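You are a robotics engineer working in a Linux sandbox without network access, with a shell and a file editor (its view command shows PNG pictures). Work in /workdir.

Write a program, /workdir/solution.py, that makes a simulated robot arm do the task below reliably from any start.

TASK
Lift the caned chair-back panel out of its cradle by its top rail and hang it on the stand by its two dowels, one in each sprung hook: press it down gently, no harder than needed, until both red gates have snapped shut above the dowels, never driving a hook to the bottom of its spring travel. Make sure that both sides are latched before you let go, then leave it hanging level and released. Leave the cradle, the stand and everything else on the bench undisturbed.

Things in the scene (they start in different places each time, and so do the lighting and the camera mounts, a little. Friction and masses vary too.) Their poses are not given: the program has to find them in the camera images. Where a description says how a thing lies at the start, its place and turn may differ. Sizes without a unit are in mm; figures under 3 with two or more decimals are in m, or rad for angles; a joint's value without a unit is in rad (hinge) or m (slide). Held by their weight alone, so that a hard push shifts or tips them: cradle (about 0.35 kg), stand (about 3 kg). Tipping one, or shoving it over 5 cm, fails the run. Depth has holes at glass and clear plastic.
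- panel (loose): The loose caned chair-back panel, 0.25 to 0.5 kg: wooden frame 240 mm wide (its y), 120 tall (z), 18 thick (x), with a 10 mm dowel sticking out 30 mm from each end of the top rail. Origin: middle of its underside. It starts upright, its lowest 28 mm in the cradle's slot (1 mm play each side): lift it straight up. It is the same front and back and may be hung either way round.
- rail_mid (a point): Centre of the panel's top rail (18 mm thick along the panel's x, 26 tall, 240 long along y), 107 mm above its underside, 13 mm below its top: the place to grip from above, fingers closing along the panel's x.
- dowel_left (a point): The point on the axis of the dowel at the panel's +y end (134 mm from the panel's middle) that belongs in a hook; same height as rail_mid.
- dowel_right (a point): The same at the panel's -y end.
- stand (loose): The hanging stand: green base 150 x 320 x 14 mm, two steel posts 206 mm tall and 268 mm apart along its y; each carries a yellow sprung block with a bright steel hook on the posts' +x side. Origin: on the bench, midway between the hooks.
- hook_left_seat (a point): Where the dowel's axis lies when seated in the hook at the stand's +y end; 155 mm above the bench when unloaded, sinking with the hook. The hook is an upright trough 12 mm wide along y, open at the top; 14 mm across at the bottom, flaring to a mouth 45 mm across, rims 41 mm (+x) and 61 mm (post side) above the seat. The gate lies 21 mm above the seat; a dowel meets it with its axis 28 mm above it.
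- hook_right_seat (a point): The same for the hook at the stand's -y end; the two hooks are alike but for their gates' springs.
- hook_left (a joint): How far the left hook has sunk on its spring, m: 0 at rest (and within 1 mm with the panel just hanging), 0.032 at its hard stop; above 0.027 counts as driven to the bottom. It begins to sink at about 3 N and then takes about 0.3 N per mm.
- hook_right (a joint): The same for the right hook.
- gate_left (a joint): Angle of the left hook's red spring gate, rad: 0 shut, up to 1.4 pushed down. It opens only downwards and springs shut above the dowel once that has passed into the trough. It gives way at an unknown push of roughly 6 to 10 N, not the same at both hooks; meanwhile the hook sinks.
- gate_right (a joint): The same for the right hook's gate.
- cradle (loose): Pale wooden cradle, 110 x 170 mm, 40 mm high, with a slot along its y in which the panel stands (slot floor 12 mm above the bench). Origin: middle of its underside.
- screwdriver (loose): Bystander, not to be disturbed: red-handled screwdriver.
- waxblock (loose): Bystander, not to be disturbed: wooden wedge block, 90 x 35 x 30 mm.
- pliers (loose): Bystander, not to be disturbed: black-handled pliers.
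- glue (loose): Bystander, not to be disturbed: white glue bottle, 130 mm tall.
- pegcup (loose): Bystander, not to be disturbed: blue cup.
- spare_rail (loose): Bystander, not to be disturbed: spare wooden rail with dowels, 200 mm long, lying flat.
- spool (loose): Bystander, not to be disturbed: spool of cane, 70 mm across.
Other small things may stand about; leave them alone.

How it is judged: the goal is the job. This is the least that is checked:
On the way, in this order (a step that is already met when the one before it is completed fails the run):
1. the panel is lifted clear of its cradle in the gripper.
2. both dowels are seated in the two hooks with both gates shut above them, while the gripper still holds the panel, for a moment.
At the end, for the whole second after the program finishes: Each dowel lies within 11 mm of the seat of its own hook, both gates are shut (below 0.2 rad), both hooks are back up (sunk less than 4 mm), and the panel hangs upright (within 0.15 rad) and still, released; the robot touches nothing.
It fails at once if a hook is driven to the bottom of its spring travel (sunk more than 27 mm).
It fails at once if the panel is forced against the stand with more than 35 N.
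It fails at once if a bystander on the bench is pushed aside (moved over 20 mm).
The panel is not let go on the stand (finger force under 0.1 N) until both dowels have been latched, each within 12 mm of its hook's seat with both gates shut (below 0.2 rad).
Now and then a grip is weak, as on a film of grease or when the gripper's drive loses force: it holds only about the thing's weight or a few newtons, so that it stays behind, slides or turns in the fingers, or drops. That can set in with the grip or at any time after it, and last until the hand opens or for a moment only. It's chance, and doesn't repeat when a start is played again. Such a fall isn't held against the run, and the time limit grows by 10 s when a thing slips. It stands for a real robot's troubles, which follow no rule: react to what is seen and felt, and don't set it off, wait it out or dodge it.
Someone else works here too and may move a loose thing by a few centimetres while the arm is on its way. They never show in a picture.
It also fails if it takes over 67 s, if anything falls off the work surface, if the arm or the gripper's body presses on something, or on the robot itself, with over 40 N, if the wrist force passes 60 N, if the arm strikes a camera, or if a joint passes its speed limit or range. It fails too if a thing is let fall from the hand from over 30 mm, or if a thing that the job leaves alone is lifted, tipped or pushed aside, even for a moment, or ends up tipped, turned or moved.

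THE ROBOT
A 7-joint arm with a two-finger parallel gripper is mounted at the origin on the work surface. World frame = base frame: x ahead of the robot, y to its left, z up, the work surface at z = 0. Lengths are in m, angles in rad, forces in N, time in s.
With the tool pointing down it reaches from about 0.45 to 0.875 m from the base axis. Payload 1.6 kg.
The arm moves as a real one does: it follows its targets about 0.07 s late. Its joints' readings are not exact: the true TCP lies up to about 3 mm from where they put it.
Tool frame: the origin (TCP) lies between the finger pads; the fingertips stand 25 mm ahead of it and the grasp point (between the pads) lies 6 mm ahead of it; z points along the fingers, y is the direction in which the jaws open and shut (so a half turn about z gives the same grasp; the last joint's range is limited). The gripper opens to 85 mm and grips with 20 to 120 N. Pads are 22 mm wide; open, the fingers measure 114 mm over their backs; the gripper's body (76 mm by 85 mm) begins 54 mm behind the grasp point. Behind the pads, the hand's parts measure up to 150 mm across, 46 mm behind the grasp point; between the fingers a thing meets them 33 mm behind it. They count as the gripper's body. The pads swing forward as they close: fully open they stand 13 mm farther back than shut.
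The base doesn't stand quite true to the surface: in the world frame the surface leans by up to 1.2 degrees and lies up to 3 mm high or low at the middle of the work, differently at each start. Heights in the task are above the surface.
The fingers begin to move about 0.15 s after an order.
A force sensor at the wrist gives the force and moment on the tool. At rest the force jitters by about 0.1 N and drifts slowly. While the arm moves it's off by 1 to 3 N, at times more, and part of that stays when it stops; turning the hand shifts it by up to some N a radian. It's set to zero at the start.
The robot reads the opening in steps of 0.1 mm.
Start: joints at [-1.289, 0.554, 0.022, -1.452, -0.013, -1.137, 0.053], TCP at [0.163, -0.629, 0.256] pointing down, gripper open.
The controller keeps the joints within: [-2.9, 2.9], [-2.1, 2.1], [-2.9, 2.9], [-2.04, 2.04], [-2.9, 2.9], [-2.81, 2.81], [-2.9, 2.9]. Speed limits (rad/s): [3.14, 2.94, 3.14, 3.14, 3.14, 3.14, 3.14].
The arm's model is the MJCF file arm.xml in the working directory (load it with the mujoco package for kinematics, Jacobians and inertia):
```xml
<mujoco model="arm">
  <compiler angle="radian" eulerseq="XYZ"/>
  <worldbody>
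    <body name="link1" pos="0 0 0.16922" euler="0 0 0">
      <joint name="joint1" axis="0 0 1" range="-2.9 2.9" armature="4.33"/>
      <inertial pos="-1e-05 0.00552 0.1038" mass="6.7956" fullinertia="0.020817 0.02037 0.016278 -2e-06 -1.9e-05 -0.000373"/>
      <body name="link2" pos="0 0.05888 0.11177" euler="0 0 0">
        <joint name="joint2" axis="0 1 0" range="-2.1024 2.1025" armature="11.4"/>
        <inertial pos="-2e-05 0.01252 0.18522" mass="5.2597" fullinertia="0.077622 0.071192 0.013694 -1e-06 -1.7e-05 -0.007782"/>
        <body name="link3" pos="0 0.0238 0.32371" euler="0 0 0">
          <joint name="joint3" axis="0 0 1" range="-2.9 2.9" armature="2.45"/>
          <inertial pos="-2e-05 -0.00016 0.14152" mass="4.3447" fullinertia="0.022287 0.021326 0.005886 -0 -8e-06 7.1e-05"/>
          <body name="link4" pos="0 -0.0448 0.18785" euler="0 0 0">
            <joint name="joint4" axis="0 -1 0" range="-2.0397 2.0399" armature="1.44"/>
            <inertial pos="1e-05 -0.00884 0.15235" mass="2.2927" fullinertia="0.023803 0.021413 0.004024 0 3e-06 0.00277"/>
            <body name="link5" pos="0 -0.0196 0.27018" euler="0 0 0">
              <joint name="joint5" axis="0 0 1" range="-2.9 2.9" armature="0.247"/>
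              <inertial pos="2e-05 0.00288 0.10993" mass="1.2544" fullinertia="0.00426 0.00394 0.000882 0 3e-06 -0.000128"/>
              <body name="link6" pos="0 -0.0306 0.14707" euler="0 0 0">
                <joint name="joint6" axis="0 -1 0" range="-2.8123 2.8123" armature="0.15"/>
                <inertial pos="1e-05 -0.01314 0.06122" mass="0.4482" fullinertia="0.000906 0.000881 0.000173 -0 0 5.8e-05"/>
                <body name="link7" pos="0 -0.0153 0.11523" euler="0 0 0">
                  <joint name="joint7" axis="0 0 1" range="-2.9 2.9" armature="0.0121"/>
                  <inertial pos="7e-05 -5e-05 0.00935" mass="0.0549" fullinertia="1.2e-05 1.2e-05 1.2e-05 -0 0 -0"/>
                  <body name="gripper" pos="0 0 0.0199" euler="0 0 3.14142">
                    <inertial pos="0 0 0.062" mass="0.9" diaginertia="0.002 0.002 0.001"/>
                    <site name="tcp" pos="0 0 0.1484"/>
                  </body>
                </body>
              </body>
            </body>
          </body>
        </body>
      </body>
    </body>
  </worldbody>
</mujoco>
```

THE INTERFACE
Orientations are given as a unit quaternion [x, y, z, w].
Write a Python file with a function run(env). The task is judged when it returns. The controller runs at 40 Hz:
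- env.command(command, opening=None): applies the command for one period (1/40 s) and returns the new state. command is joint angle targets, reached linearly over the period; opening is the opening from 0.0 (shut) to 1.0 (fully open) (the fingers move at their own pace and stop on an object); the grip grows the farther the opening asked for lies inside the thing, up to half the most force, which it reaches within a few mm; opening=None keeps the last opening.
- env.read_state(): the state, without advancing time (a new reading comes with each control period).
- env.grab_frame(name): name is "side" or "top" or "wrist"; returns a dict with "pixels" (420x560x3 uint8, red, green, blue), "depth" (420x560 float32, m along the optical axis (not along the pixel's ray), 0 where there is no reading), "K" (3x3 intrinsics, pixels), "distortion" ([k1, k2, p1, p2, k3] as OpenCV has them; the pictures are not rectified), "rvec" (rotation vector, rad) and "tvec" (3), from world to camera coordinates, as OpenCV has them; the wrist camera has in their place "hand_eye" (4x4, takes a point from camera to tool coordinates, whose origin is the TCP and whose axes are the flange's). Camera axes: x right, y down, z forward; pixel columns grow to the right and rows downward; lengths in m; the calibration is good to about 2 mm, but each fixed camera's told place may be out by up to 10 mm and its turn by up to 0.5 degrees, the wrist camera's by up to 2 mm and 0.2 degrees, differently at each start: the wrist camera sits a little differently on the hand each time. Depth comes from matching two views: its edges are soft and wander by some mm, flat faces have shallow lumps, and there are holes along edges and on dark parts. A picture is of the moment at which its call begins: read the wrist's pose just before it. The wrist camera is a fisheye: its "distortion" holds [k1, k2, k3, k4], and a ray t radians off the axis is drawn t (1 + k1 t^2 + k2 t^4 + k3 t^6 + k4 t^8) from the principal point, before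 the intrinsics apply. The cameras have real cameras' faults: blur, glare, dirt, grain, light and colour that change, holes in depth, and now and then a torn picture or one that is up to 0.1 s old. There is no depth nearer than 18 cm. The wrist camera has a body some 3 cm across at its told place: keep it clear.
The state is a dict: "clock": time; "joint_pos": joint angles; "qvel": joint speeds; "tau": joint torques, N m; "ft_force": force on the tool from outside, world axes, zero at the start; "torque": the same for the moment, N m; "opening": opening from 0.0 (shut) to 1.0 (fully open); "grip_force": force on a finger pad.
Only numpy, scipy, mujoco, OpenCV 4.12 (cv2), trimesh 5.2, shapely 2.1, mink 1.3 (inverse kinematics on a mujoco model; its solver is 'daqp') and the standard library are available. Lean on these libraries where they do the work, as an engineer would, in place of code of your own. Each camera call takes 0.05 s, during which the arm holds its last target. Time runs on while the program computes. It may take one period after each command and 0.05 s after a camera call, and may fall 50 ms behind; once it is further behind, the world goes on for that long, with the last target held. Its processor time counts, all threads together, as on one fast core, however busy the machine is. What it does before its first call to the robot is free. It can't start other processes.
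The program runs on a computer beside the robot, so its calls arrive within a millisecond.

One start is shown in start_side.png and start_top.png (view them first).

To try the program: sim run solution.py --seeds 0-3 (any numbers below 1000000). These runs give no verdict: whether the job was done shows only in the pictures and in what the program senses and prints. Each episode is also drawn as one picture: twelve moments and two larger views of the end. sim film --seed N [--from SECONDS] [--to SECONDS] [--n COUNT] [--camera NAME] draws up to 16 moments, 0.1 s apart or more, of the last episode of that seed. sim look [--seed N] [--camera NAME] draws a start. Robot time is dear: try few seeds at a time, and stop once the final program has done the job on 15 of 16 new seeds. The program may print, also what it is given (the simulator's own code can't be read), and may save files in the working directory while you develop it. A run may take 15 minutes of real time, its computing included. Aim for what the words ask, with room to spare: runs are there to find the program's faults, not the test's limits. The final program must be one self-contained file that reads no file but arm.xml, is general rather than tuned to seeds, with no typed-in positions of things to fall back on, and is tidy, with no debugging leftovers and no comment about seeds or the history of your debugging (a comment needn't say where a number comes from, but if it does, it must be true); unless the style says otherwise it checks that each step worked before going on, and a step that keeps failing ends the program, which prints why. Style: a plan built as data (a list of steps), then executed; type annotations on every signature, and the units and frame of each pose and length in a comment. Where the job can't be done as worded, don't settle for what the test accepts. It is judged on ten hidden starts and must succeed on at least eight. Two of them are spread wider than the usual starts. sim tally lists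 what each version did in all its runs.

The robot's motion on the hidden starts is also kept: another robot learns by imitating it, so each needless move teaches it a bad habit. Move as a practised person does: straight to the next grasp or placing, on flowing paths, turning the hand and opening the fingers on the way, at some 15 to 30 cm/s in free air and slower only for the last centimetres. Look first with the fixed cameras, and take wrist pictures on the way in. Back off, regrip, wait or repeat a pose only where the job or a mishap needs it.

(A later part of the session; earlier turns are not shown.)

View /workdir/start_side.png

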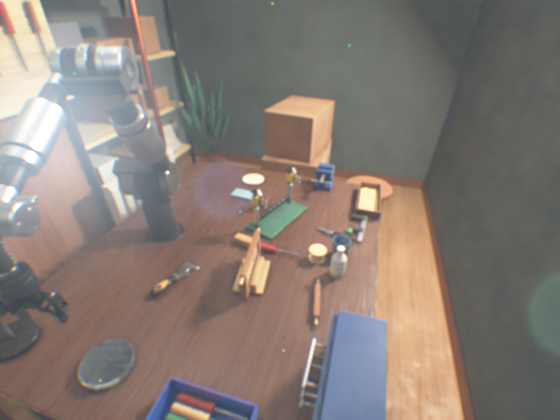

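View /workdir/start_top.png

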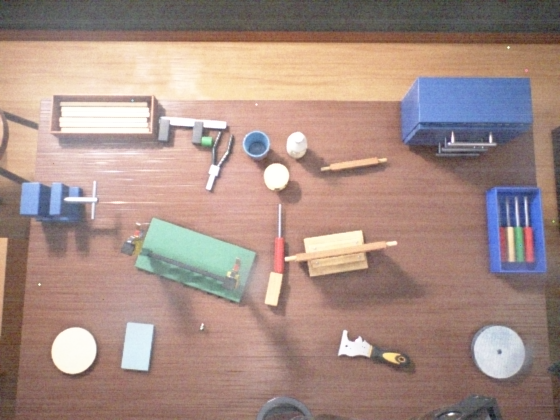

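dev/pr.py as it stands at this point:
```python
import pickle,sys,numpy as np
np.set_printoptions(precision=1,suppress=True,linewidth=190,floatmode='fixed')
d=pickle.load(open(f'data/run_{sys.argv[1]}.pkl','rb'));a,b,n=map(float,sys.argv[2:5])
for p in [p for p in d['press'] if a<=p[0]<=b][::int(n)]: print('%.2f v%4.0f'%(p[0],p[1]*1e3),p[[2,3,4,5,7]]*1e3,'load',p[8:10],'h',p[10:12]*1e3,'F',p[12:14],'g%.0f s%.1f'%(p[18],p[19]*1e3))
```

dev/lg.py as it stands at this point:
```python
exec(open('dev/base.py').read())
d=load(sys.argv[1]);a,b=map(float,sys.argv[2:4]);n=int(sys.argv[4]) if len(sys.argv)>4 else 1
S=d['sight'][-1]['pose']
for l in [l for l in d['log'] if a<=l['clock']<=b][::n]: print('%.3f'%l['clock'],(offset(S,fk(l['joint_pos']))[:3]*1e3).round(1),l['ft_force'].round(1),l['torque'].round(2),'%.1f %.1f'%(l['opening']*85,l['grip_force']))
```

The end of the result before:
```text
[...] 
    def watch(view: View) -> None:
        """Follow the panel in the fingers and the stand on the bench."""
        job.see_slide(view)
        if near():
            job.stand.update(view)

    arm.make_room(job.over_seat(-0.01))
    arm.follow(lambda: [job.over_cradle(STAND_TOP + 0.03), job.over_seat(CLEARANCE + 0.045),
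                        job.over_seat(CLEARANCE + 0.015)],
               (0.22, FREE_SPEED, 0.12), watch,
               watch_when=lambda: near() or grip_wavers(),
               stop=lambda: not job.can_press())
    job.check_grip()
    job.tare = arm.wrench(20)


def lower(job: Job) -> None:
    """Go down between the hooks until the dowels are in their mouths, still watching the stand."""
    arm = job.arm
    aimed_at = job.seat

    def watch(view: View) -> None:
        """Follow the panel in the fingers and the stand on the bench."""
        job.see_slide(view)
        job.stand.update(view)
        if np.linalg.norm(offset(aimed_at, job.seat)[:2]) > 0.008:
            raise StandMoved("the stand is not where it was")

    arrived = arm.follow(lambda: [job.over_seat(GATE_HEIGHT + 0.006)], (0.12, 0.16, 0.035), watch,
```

```bash
cd /workdir; python dev/pr.py 0.01045 10.2 17.2 5; echo; python dev/pr.py 0.01428 10.3 15 8; python dev/lg.py 0.01428 19 23 5; python - <<'E'
import pickle
d=pickle.load(open('data/run_0.01428.pkl','rb'));print([(i,int(r),round(s*1e3)) for i,r,s,g in d['slide']])
E
```

```text
10.21 v -30 [ 1.1 -0.4 11.2 -0.9  0.7] load [6.9 5.5] h [24.2 19.5] F [1.4 0.6] g61 s0.0
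10.38 v -30 [ 1.6 -0.5  7.5 -1.4  1.6] load [6.8 5.3] h [20.2 14.9] F [ 1.8 -0.0] g61 s0.0
10.56 v   0 [ 1.1 -0.4  2.2 -0.9  1.4] load [4.0 4.0] h [5.6 5.4] F [ 2.0 -0.0] g2 s0.0
10.78 v  20 [-0.2 -0.5  0.7 -1.3  1.1] load [3.1 3.1] h [1.3 0.8] F [1.5 0.8] g58 s12.5
10.91 v  17 [-1.0 -0.3  2.1 -0.7  0.2] load [1.7 0.4] h [2.2 2.0] F [ 0.5 -0.2] g58 s12.5
11.03 v  15 [-1.1 -0.5  4.5 -1.6 -0.1] load [-0.1 -0.1] h [4.7 4.3] F [ 0.1 -0.1] g58 s12.5
11.16 v  15 [-0.4 -0.3  7.2 -1.5  0.6] load [-0.2 -0.1] h [7.4 7.0] F [0.4 0.2] g59 s12.5
11.28 v  15 [-0.1 -0.1  9.5 -1.5  1.1] load [-0.3 -0.2] h [9.7 9.3] F [0.1 0.1] g59 s12.5
11.41 v  14 [ 0.0 -0.0 11.6 -1.6  1.3] load [-0.2 -0.2] h [11.8 11.3] F [0.3 0.1] g59 s12.5
11.53 v   8 [ 0.1  0.0 13.5 -1.6  1.4] load [-0.3 -0.1] h [13.7 13.3] F [ 0.3 -0.0] g59 s12.5
11.66 v   8 [ 0.2  0.1 14.9 -1.6  1.6] load [-0.1 -0.2] h [15.1 14.7] F [0.3 0.2] g59 s12.5
11.78 v   8 [-0.0 -0.0 15.6 -1.9  1.6] load [-0.4 -1.3] h [15.8 15.3] F [ 0.0 -0.2] g59 s12.5
11.91 v   8 [-0.2 -0.3 16.3 -3.2  1.2] load [-0.4 -2.6] h [16.8 15.9] F [-0.1 -0.0] g59 s12.5
12.03 v   8 [-0.2 -0.4 17.3 -8.7  1.2] load [-0.3 -3.3] h [18.5 16.1] F [-0.2  0.1] g59 s12.5
12.16 v   8 [ -0.1  -0.4  18.5 -18.0   1.5] load [-0.3 -3.2] h [20.9 16.1] F [-0.2 -0.6] g59 s12.5
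12.28 v   8 [  0.1  -0.2  19.7 -27.4   2.1] load [-0.2 -3.2] h [23.3 16.0] F [-0.4 -1.0] g59 s12.5
12.41 v   8 [  0.1  -0.1  20.7 -36.2   2.1] load [-0.3 -2.8] h [25.6 15.9] F [-0.4 -1.1] g59 s12.5
12.53 v   8 [  0.2  -0.0  21.8 -44.2   2.5] load [-0.5 -3.0] h [27.7 15.8] F [-0.4 -1.2] g59 s12.5
12.76 v -30 [  0.3   0.2  22.9 -52.7   2.9] load [-0.5 -3.2] h [30.0 15.9] F [-0.4 -1.0] g59 s12.5
12.88 v -30 [  1.4   0.5  22.0 -57.9   2.7] load [-0.5 -0.2] h [29.7 14.2] F [ 0.1 -0.2] g59 s12.5
13.01 v -30 [  1.2   0.7  17.6 -60.3   3.5] load [-0.6  0.3] h [25.6  9.5] F [-0.0  0.0] g59 s12.5
13.13 v -30 [  0.6   0.1  12.8 -61.7   4.4] load [-0.6 -0.1] h [21.0  4.5] F [ 0.1 -0.0] g59 s12.5
13.26 v -30 [  0.4   0.2   8.6 -60.9   4.0] load [-0.6  1.6] h [16.7  0.4] F [-0.1 -0.3] g59 s12.5
13.43 v  14 [  0.3   1.2   6.4 -55.3   5.5] load [-0.5  3.1] h [13.8 -0.7] F [0.7 0.2] g59 s22.5
13.56 v  14 [ -0.7   0.8   7.3 -43.9   4.9] load [-0.5  0.5] h [13.2  1.4] F [0.2 0.0] g59 s22.5
13.68 v  14 [ -0.5  -0.1   9.6 -39.5   3.5] load [-0.5  0.1] h [14.9  4.3] F [ 0.4 -0.3] g59 s22.5
13.81 v  14 [ -0.1   0.2  11.9 -38.5   3.6] load [-0.4  0.1] h [17.1  6.8] F [0.5 0.0] g59 s22.5
13.93 v  14 [ -0.0   0.5  13.9 -37.8   3.6] load [-0.4  0.1] h [19.0  8.8] F [0.5 0.1] g59 s22.5
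14.06 v   8 [  0.1   0.6  15.6 -37.3   3.2] load [-0.4  0.1] h [20.6 10.6] F [0.3 0.1] g59 s22.5
14.18 v   8 [  0.1   0.3  16.7 -38.0   3.2] load [-0.4  0.1] h [21.8 11.6] F [0.1 0.0] g59 s22.5
14.31 v   8 [  0.1   0.1  17.6 -38.3   3.1] load [-0.5 -0.1] h [22.8 12.5] F [0.5 0.1] g59 s22.5
14.43 v   8 [  0.2   0.0  18.7 -38.5   3.2] load [-0.5  0.0] h [23.8 13.5] F [0.4 0.1] g59 s22.5
14.56 v   8 [  0.2   0.0  19.7 -38.5   3.2] load [-0.5  0.1] h [24.9 14.5] F [0.2 0.0] g59 s22.5
14.68 v   8 [  0.0  -0.0  20.5 -38.8   3.3] load [-0.4 -1.5] h [25.7 15.3] F [ 0.2 -0.0] g59 s22.5
14.81 v   8 [ -0.2  -0.5  21.3 -40.3   2.8] load [-0.7 -2.6] h [26.7 15.9] F [-0.1  0.2] g59 s22.5
14.93 v   8 [ -0.2  -1.6  22.3 -45.6   1.4] load [-0.6 -3.0] h [28.4 16.2] F [-0.6  0.1] g59 s22.5
15.06 v   7 [ -0.1  -1.3  23.2 -52.3   1.6] load [-1.5 -4.1] h [30.2 16.2] F [-0.5  0.4] g59 s22.5
15.18 v   7 [  0.0  -0.6  24.2 -60.5   2.9] load [-1.5 -4.0] h [32.3 16.1] F [-0.5  0.2] g59 s22.5
15.31 v   6 [  0.0  -0.1  25.2 -67.8   3.5] load [-2.0 -4.4] h [34.2 16.1] F [-0.2  0.5] g59 s22.5
15.43 v   6 [  0.0   0.3  25.9 -74.3   3.8] load [-2.8 -4.8] h [35.8 15.9] F [-0.0  1.5] g59 s22.5
15.56 v -20 [  0.1   0.6  26.3 -79.4   4.2] load [-2.7 -4.0] h [36.9 15.6] F [-1.1  1.7] g59 s22.5
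15.68 v -20 [  1.5   0.5  25.3 -82.4   4.7] load [-0.8 -0.3] h [36.4 14.3] F [0.2 0.1] g59 s22.5
15.81 v -20 [  1.2  -0.1  22.4 -83.5   4.2] load [-0.8  0.4] h [33.6 11.2] F [0.4 0.3] g59 s22.5
15.93 v -20 [  0.5   0.0  18.8 -82.7   5.2] load [-0.8  0.4] h [29.9  7.7] F [-0.0 -0.0] g59 s22.5
16.06 v -20 [  0.2   0.6  15.7 -80.5   5.7] load [-0.7  0.4] h [26.5  4.9] F [ 0.3 -0.0] g59 s22.5
16.18 v -20 [  0.0   0.8  13.0 -78.8   5.7] load [-0.8  0.3] h [23.6  2.5] F [ 0.4 -0.0] g59 s22.5
16.31 v -20 [  0.1   0.5  10.6 -77.1   5.2] load [-0.7  2.6] h [20.9  0.3] F [0.2 0.1] g60 s22.5
16.43 v -20 [  0.2   0.6   8.3 -68.4   5.3] load [-0.6  3.5] h [17.4  0.9] F [0.2 0.1] g60 s22.5
16.56 v -20 [  0.1   0.3   5.7 -54.2   4.3] load [-0.8  3.7] h [12.9  0.7] F [0.1 1.2] g60 s22.5
16.68 v -20 [  0.1   0.1   3.1 -39.3   4.0] load [-0.6  4.0] h [8.4 1.3] F [0.0 1.1] g60 s22.5
16.81 v -20 [  0.1  -0.1   0.5 -23.5   3.9] load [0.5 4.6] h [3.7 2.6] F [-0.4  1.1] g60 s22.5
16.93 v  15 [  0.2  -0.4  -0.7 -12.0   3.3] load [3.1 4.1] h [1.1 1.3] F [-0.6  2.1] g61 s22.5
17.06 v  15 [  0.0  -0.6  -0.3 -11.0   3.6] load [2.8 3.6] h [1.1 0.3] F [1.4 1.1] g60 s22.5

10.32 v -30 [-0.0 -0.4 21.2 -1.4  1.9] load [5.1 5.0] h [28.5 27.6] F [-2.1  0.7] g60 s0.0
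10.52 v -30 [ 0.1 -0.5 15.7 -2.6  2.2] load [6.2 6.0] h [26.7 25.5] F [-0.9  0.9] g60 s0.0
10.82 v -18 [-0.6  0.3 11.3 -0.7  3.0] load [3.1 3.1] h [11.8 11.5] F [-0.8 -0.5] g58 s6.5
11.02 v -30 [-0.6  0.2  6.5 -1.0  3.1] load [5.1 5.0] h [13.8 12.9] F [0.9 2.4] g59 s6.5
11.22 v -30 [-0.5  0.2  0.6 -1.0  3.2] load [6.3 6.1] h [11.8 10.9] F [0.3 2.4] g59 s6.5
11.42 v -18 [-0.2 -0.0 -4.4 -1.7  3.1] load [7.2 6.5] h [9.9 7.0] F [0.7 1.8] g59 s6.5
11.67 v  20 [ 0.9 -0.6 -7.5 -3.2  0.7] load [7.2 5.2] h [ 6.9 -0.7] F [3.4 0.4] g59 s15.5
11.87 v  20 [ 1.3 -0.8 -5.6 -8.4 -2.1] load [6.4 4.5] h [ 7.0 -1.7] F [2.5 0.1] g59 s15.5
12.07 v  20 [  1.3  -0.9  -1.8 -15.1  -2.8] load [5.3 3.5] h [ 7.8 -2.0] F [-0.1  0.1] g59 s15.5
12.27 v  20 [  1.3  -0.9   2.5 -21.7  -2.9] load [4.0 2.1] h [ 8.6 -0.4] F [-0.5 -1.1] g58 s15.5
12.47 v  20 [  1.3   0.2   6.9 -27.4  -2.5] load [2.9 3.1] h [10.6  3.6] F [-0.7 -1.0] g58 s15.5
12.67 v  20 [  0.6   1.3  10.5 -25.0  -1.4] load [0.0 3.6] h [13.9  9.0] F [-0.3 -0.2] g58 s15.5
12.87 v  15 [  1.7   1.3  14.6 -12.0  -1.0] load [-0.1  0.1] h [16.2 12.9] F [ 0.1 -0.2] g58 s15.5
13.07 v  15 [  1.2   0.7  17.7 -10.7  -2.2] load [-0.1 -0.0] h [19.2 16.3] F [-0.2 -0.1] g58 s15.5
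13.27 v  15 [  1.2   0.3  21.2 -11.3  -2.8] load [0.1 0.0] h [22.7 19.7] F [-0.3  0.1] g58 s15.5
13.47 v   8 [  1.1   0.1  24.2 -11.3  -3.1] load [0.0 0.1] h [25.7 22.7] F [-0.1  0.0] g58 s15.5
13.67 v   8 [  1.1   0.1  25.9 -11.3  -3.2] load [ 0.0 -0.0] h [27.4 24.4] F [-0.2  0.2] g58 s15.5
13.87 v   8 [  1.1   0.1  27.5 -11.3  -3.2] load [-0.2  0.0] h [29.0 26.0] F [-0.0 -0.2] g58 s15.5
14.07 v   8 [  1.1   0.1  29.1 -11.3  -3.2] load [ 0.0 -0.1] h [30.6 27.6] F [0.0 0.1] g58 s15.5
14.27 v   8 [  1.1   0.1  30.7 -11.3  -3.2] load [-0.1 -0.1] h [32.2 29.2] F [-0.1  0.0] g58 s15.5
14.47 v   8 [  1.1   0.1  32.3 -11.3  -3.3] load [-0.1  0.1] h [33.9 30.8] F [-0.1 -0.2] g58 s15.5
14.67 v   8 [  1.1   0.0  33.9 -11.3  -3.3] load [-0.1 -0.1] h [35.5 32.4] F [-0.1  0.1] g58 s15.5
14.87 v   8 [  1.1   0.0  35.5 -11.3  -3.3] load [-0.0  0.1] h [37.0 34.0] F [-0.1 -0.1] g58 s15.5
19.017 [ 51.6 494.5 320.6] [ 0.1  1.9 -2.5] [ 0.16 -0.01 -0.02] 17.3 58.5
19.142 [ 51.2 496.2 296. ] [ 0.2  0.3 -3.6] [-0.01 -0.   -0.01] 17.3 58.5
19.267 [ 51.1 496.2 271.1] [-0.3  0.1 -4. ] [ 0.02 -0.    0.  ] 17.3 58.5
19.392 [ 51.1 496.3 247.8] [-0.5  0.7 -3.4] [ 0.02 -0.01  0.  ] 17.3 58.5
19.517 [ 51.2 496.3 226.9] [-0.1  0.6 -3.8] [ 0.04 -0.01  0.02] 17.3 58.5
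19.642 [ 51.3 496.4 208.5] [ 0.2  0.6 -3.7] [ 0.03  0.   -0.02] 17.3 58.5
19.767 [ 51.4 496.4 192.4] [-0.7  0.7 -3.8] [0.02 0.01 0.01] 17.3 58.5
19.892 [ 51.5 496.5 178.2] [ 0.1  0.4 -3.5] [0.03 0.01 0.  ] 17.3 58.5
20.017 [ 51.5 496.3 166.3] [ 0.1  0.4 -4. ] [ 0.03 -0.01  0.01] 17.3 58.5
20.142 [ 51.6 495.9 157.2] [ 0.   1.  -3.5] [ 0.04 -0.01 -0.  ] 17.3 58.5
20.267 [ 51.6 495.5 151.5] [ 0.1  0.6 -3.9] [ 0.04 -0.01  0.  ] 17.3 58.5
20.392 [ 51.7 495.3 150.3] [-0.1  0.5 -3.3] [ 0.06  0.   -0.  ] 17.3 58.5
20.567 [ 51.8 495.2 150.3] [-0.1  0.6 -3.5] [ 0.04 -0.02  0.  ] 17.3 58.5
20.692 [ 52.1 495.4 150.2] [-0.   0.6 -3.3] [ 0.04 -0.   -0.01] 17.3 58.5
20.867 [ 52.  495.5 146. ] [-0.1  0.4 -3.4] [ 0.04 -0.   -0.  ] 17.3 58.5
20.992 [ 51.7 495.4 141.8] [-0.4  0.5 -3.5] [ 0.03  0.01 -0.01] 17.3 58.5
21.167 [ 51.8 495.4 138.1] [-0.4  0.3 -3.5] [ 0.01 -0.03 -0.01] 17.3 59.8
21.342 [ 51.1 495.2 138.3] [-0.1  0.7 -3.9] [ 0.02 -0.02  0.  ] 17.3 59.8
21.467 [ 51.  495.2 141.9] [-0.2  0.5 -3.2] [ 0.03  0.01 -0.02] 17.3 59.8
21.642 [ 52.4 495.5 143.5] [-0.7  0.5 -3.3] [ 0.02  0.05 -0.  ] 17.3 59.9
21.767 [ 53.7 495.7 140. ] [-8.7 -1.6 63.1] [-0.4   1.81 -0.01] 17.3 69.1
21.892 [ 54.  495.6 140.2] [-8.1 -1.6 41. ] [-0.39  1.85 -0.04] 17.3 66.1
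22.067 [ 53.4 495.5 140.4] [ 0.4  1.2 -1.1] [ 0.05 -0.09  0.02] 17.3 60.3
22.192 [ 51.4 495.  142.5] [-0.2  0.8 -3.6] [ 0.03  0.04 -0.02] 17.3 59.8
22.367 [ 52.1 495.3 143.3] [ 0.8  0.8 -3.1] [ 0.04 -0.03  0.02] 17.3 59.9
22.492 [ 52.9 495.4 139.9] [-7.6 -3.2 57.9] [-0.72  1.67  0.03] 17.3 68.2
22.617 [ 53.1 495.4 140. ] [-7.6 -3.  42.5] [-0.69  1.64  0.01] 17.3 66.3
[(7, 1, 0), (8, 1, 0), (9, 1, 0), (10, 0, 0), (11, 1, 0), (12, 1, 0), (13, 1, 0), (14, 1, 0), (15, 1, 0), (16, 0, 0), (17, 0, 7), (18, 1, 16), (19, 1, 16), (20, 1, 18), (21, 1, 18), (22, 1, 18), (23, 1, 18), (24, 1, 18), (25, 1, 16), (26, 1, 16), (27, 1, 16), (28, 1, 16), (29, 1, 16), (30, 1, 16)]
```

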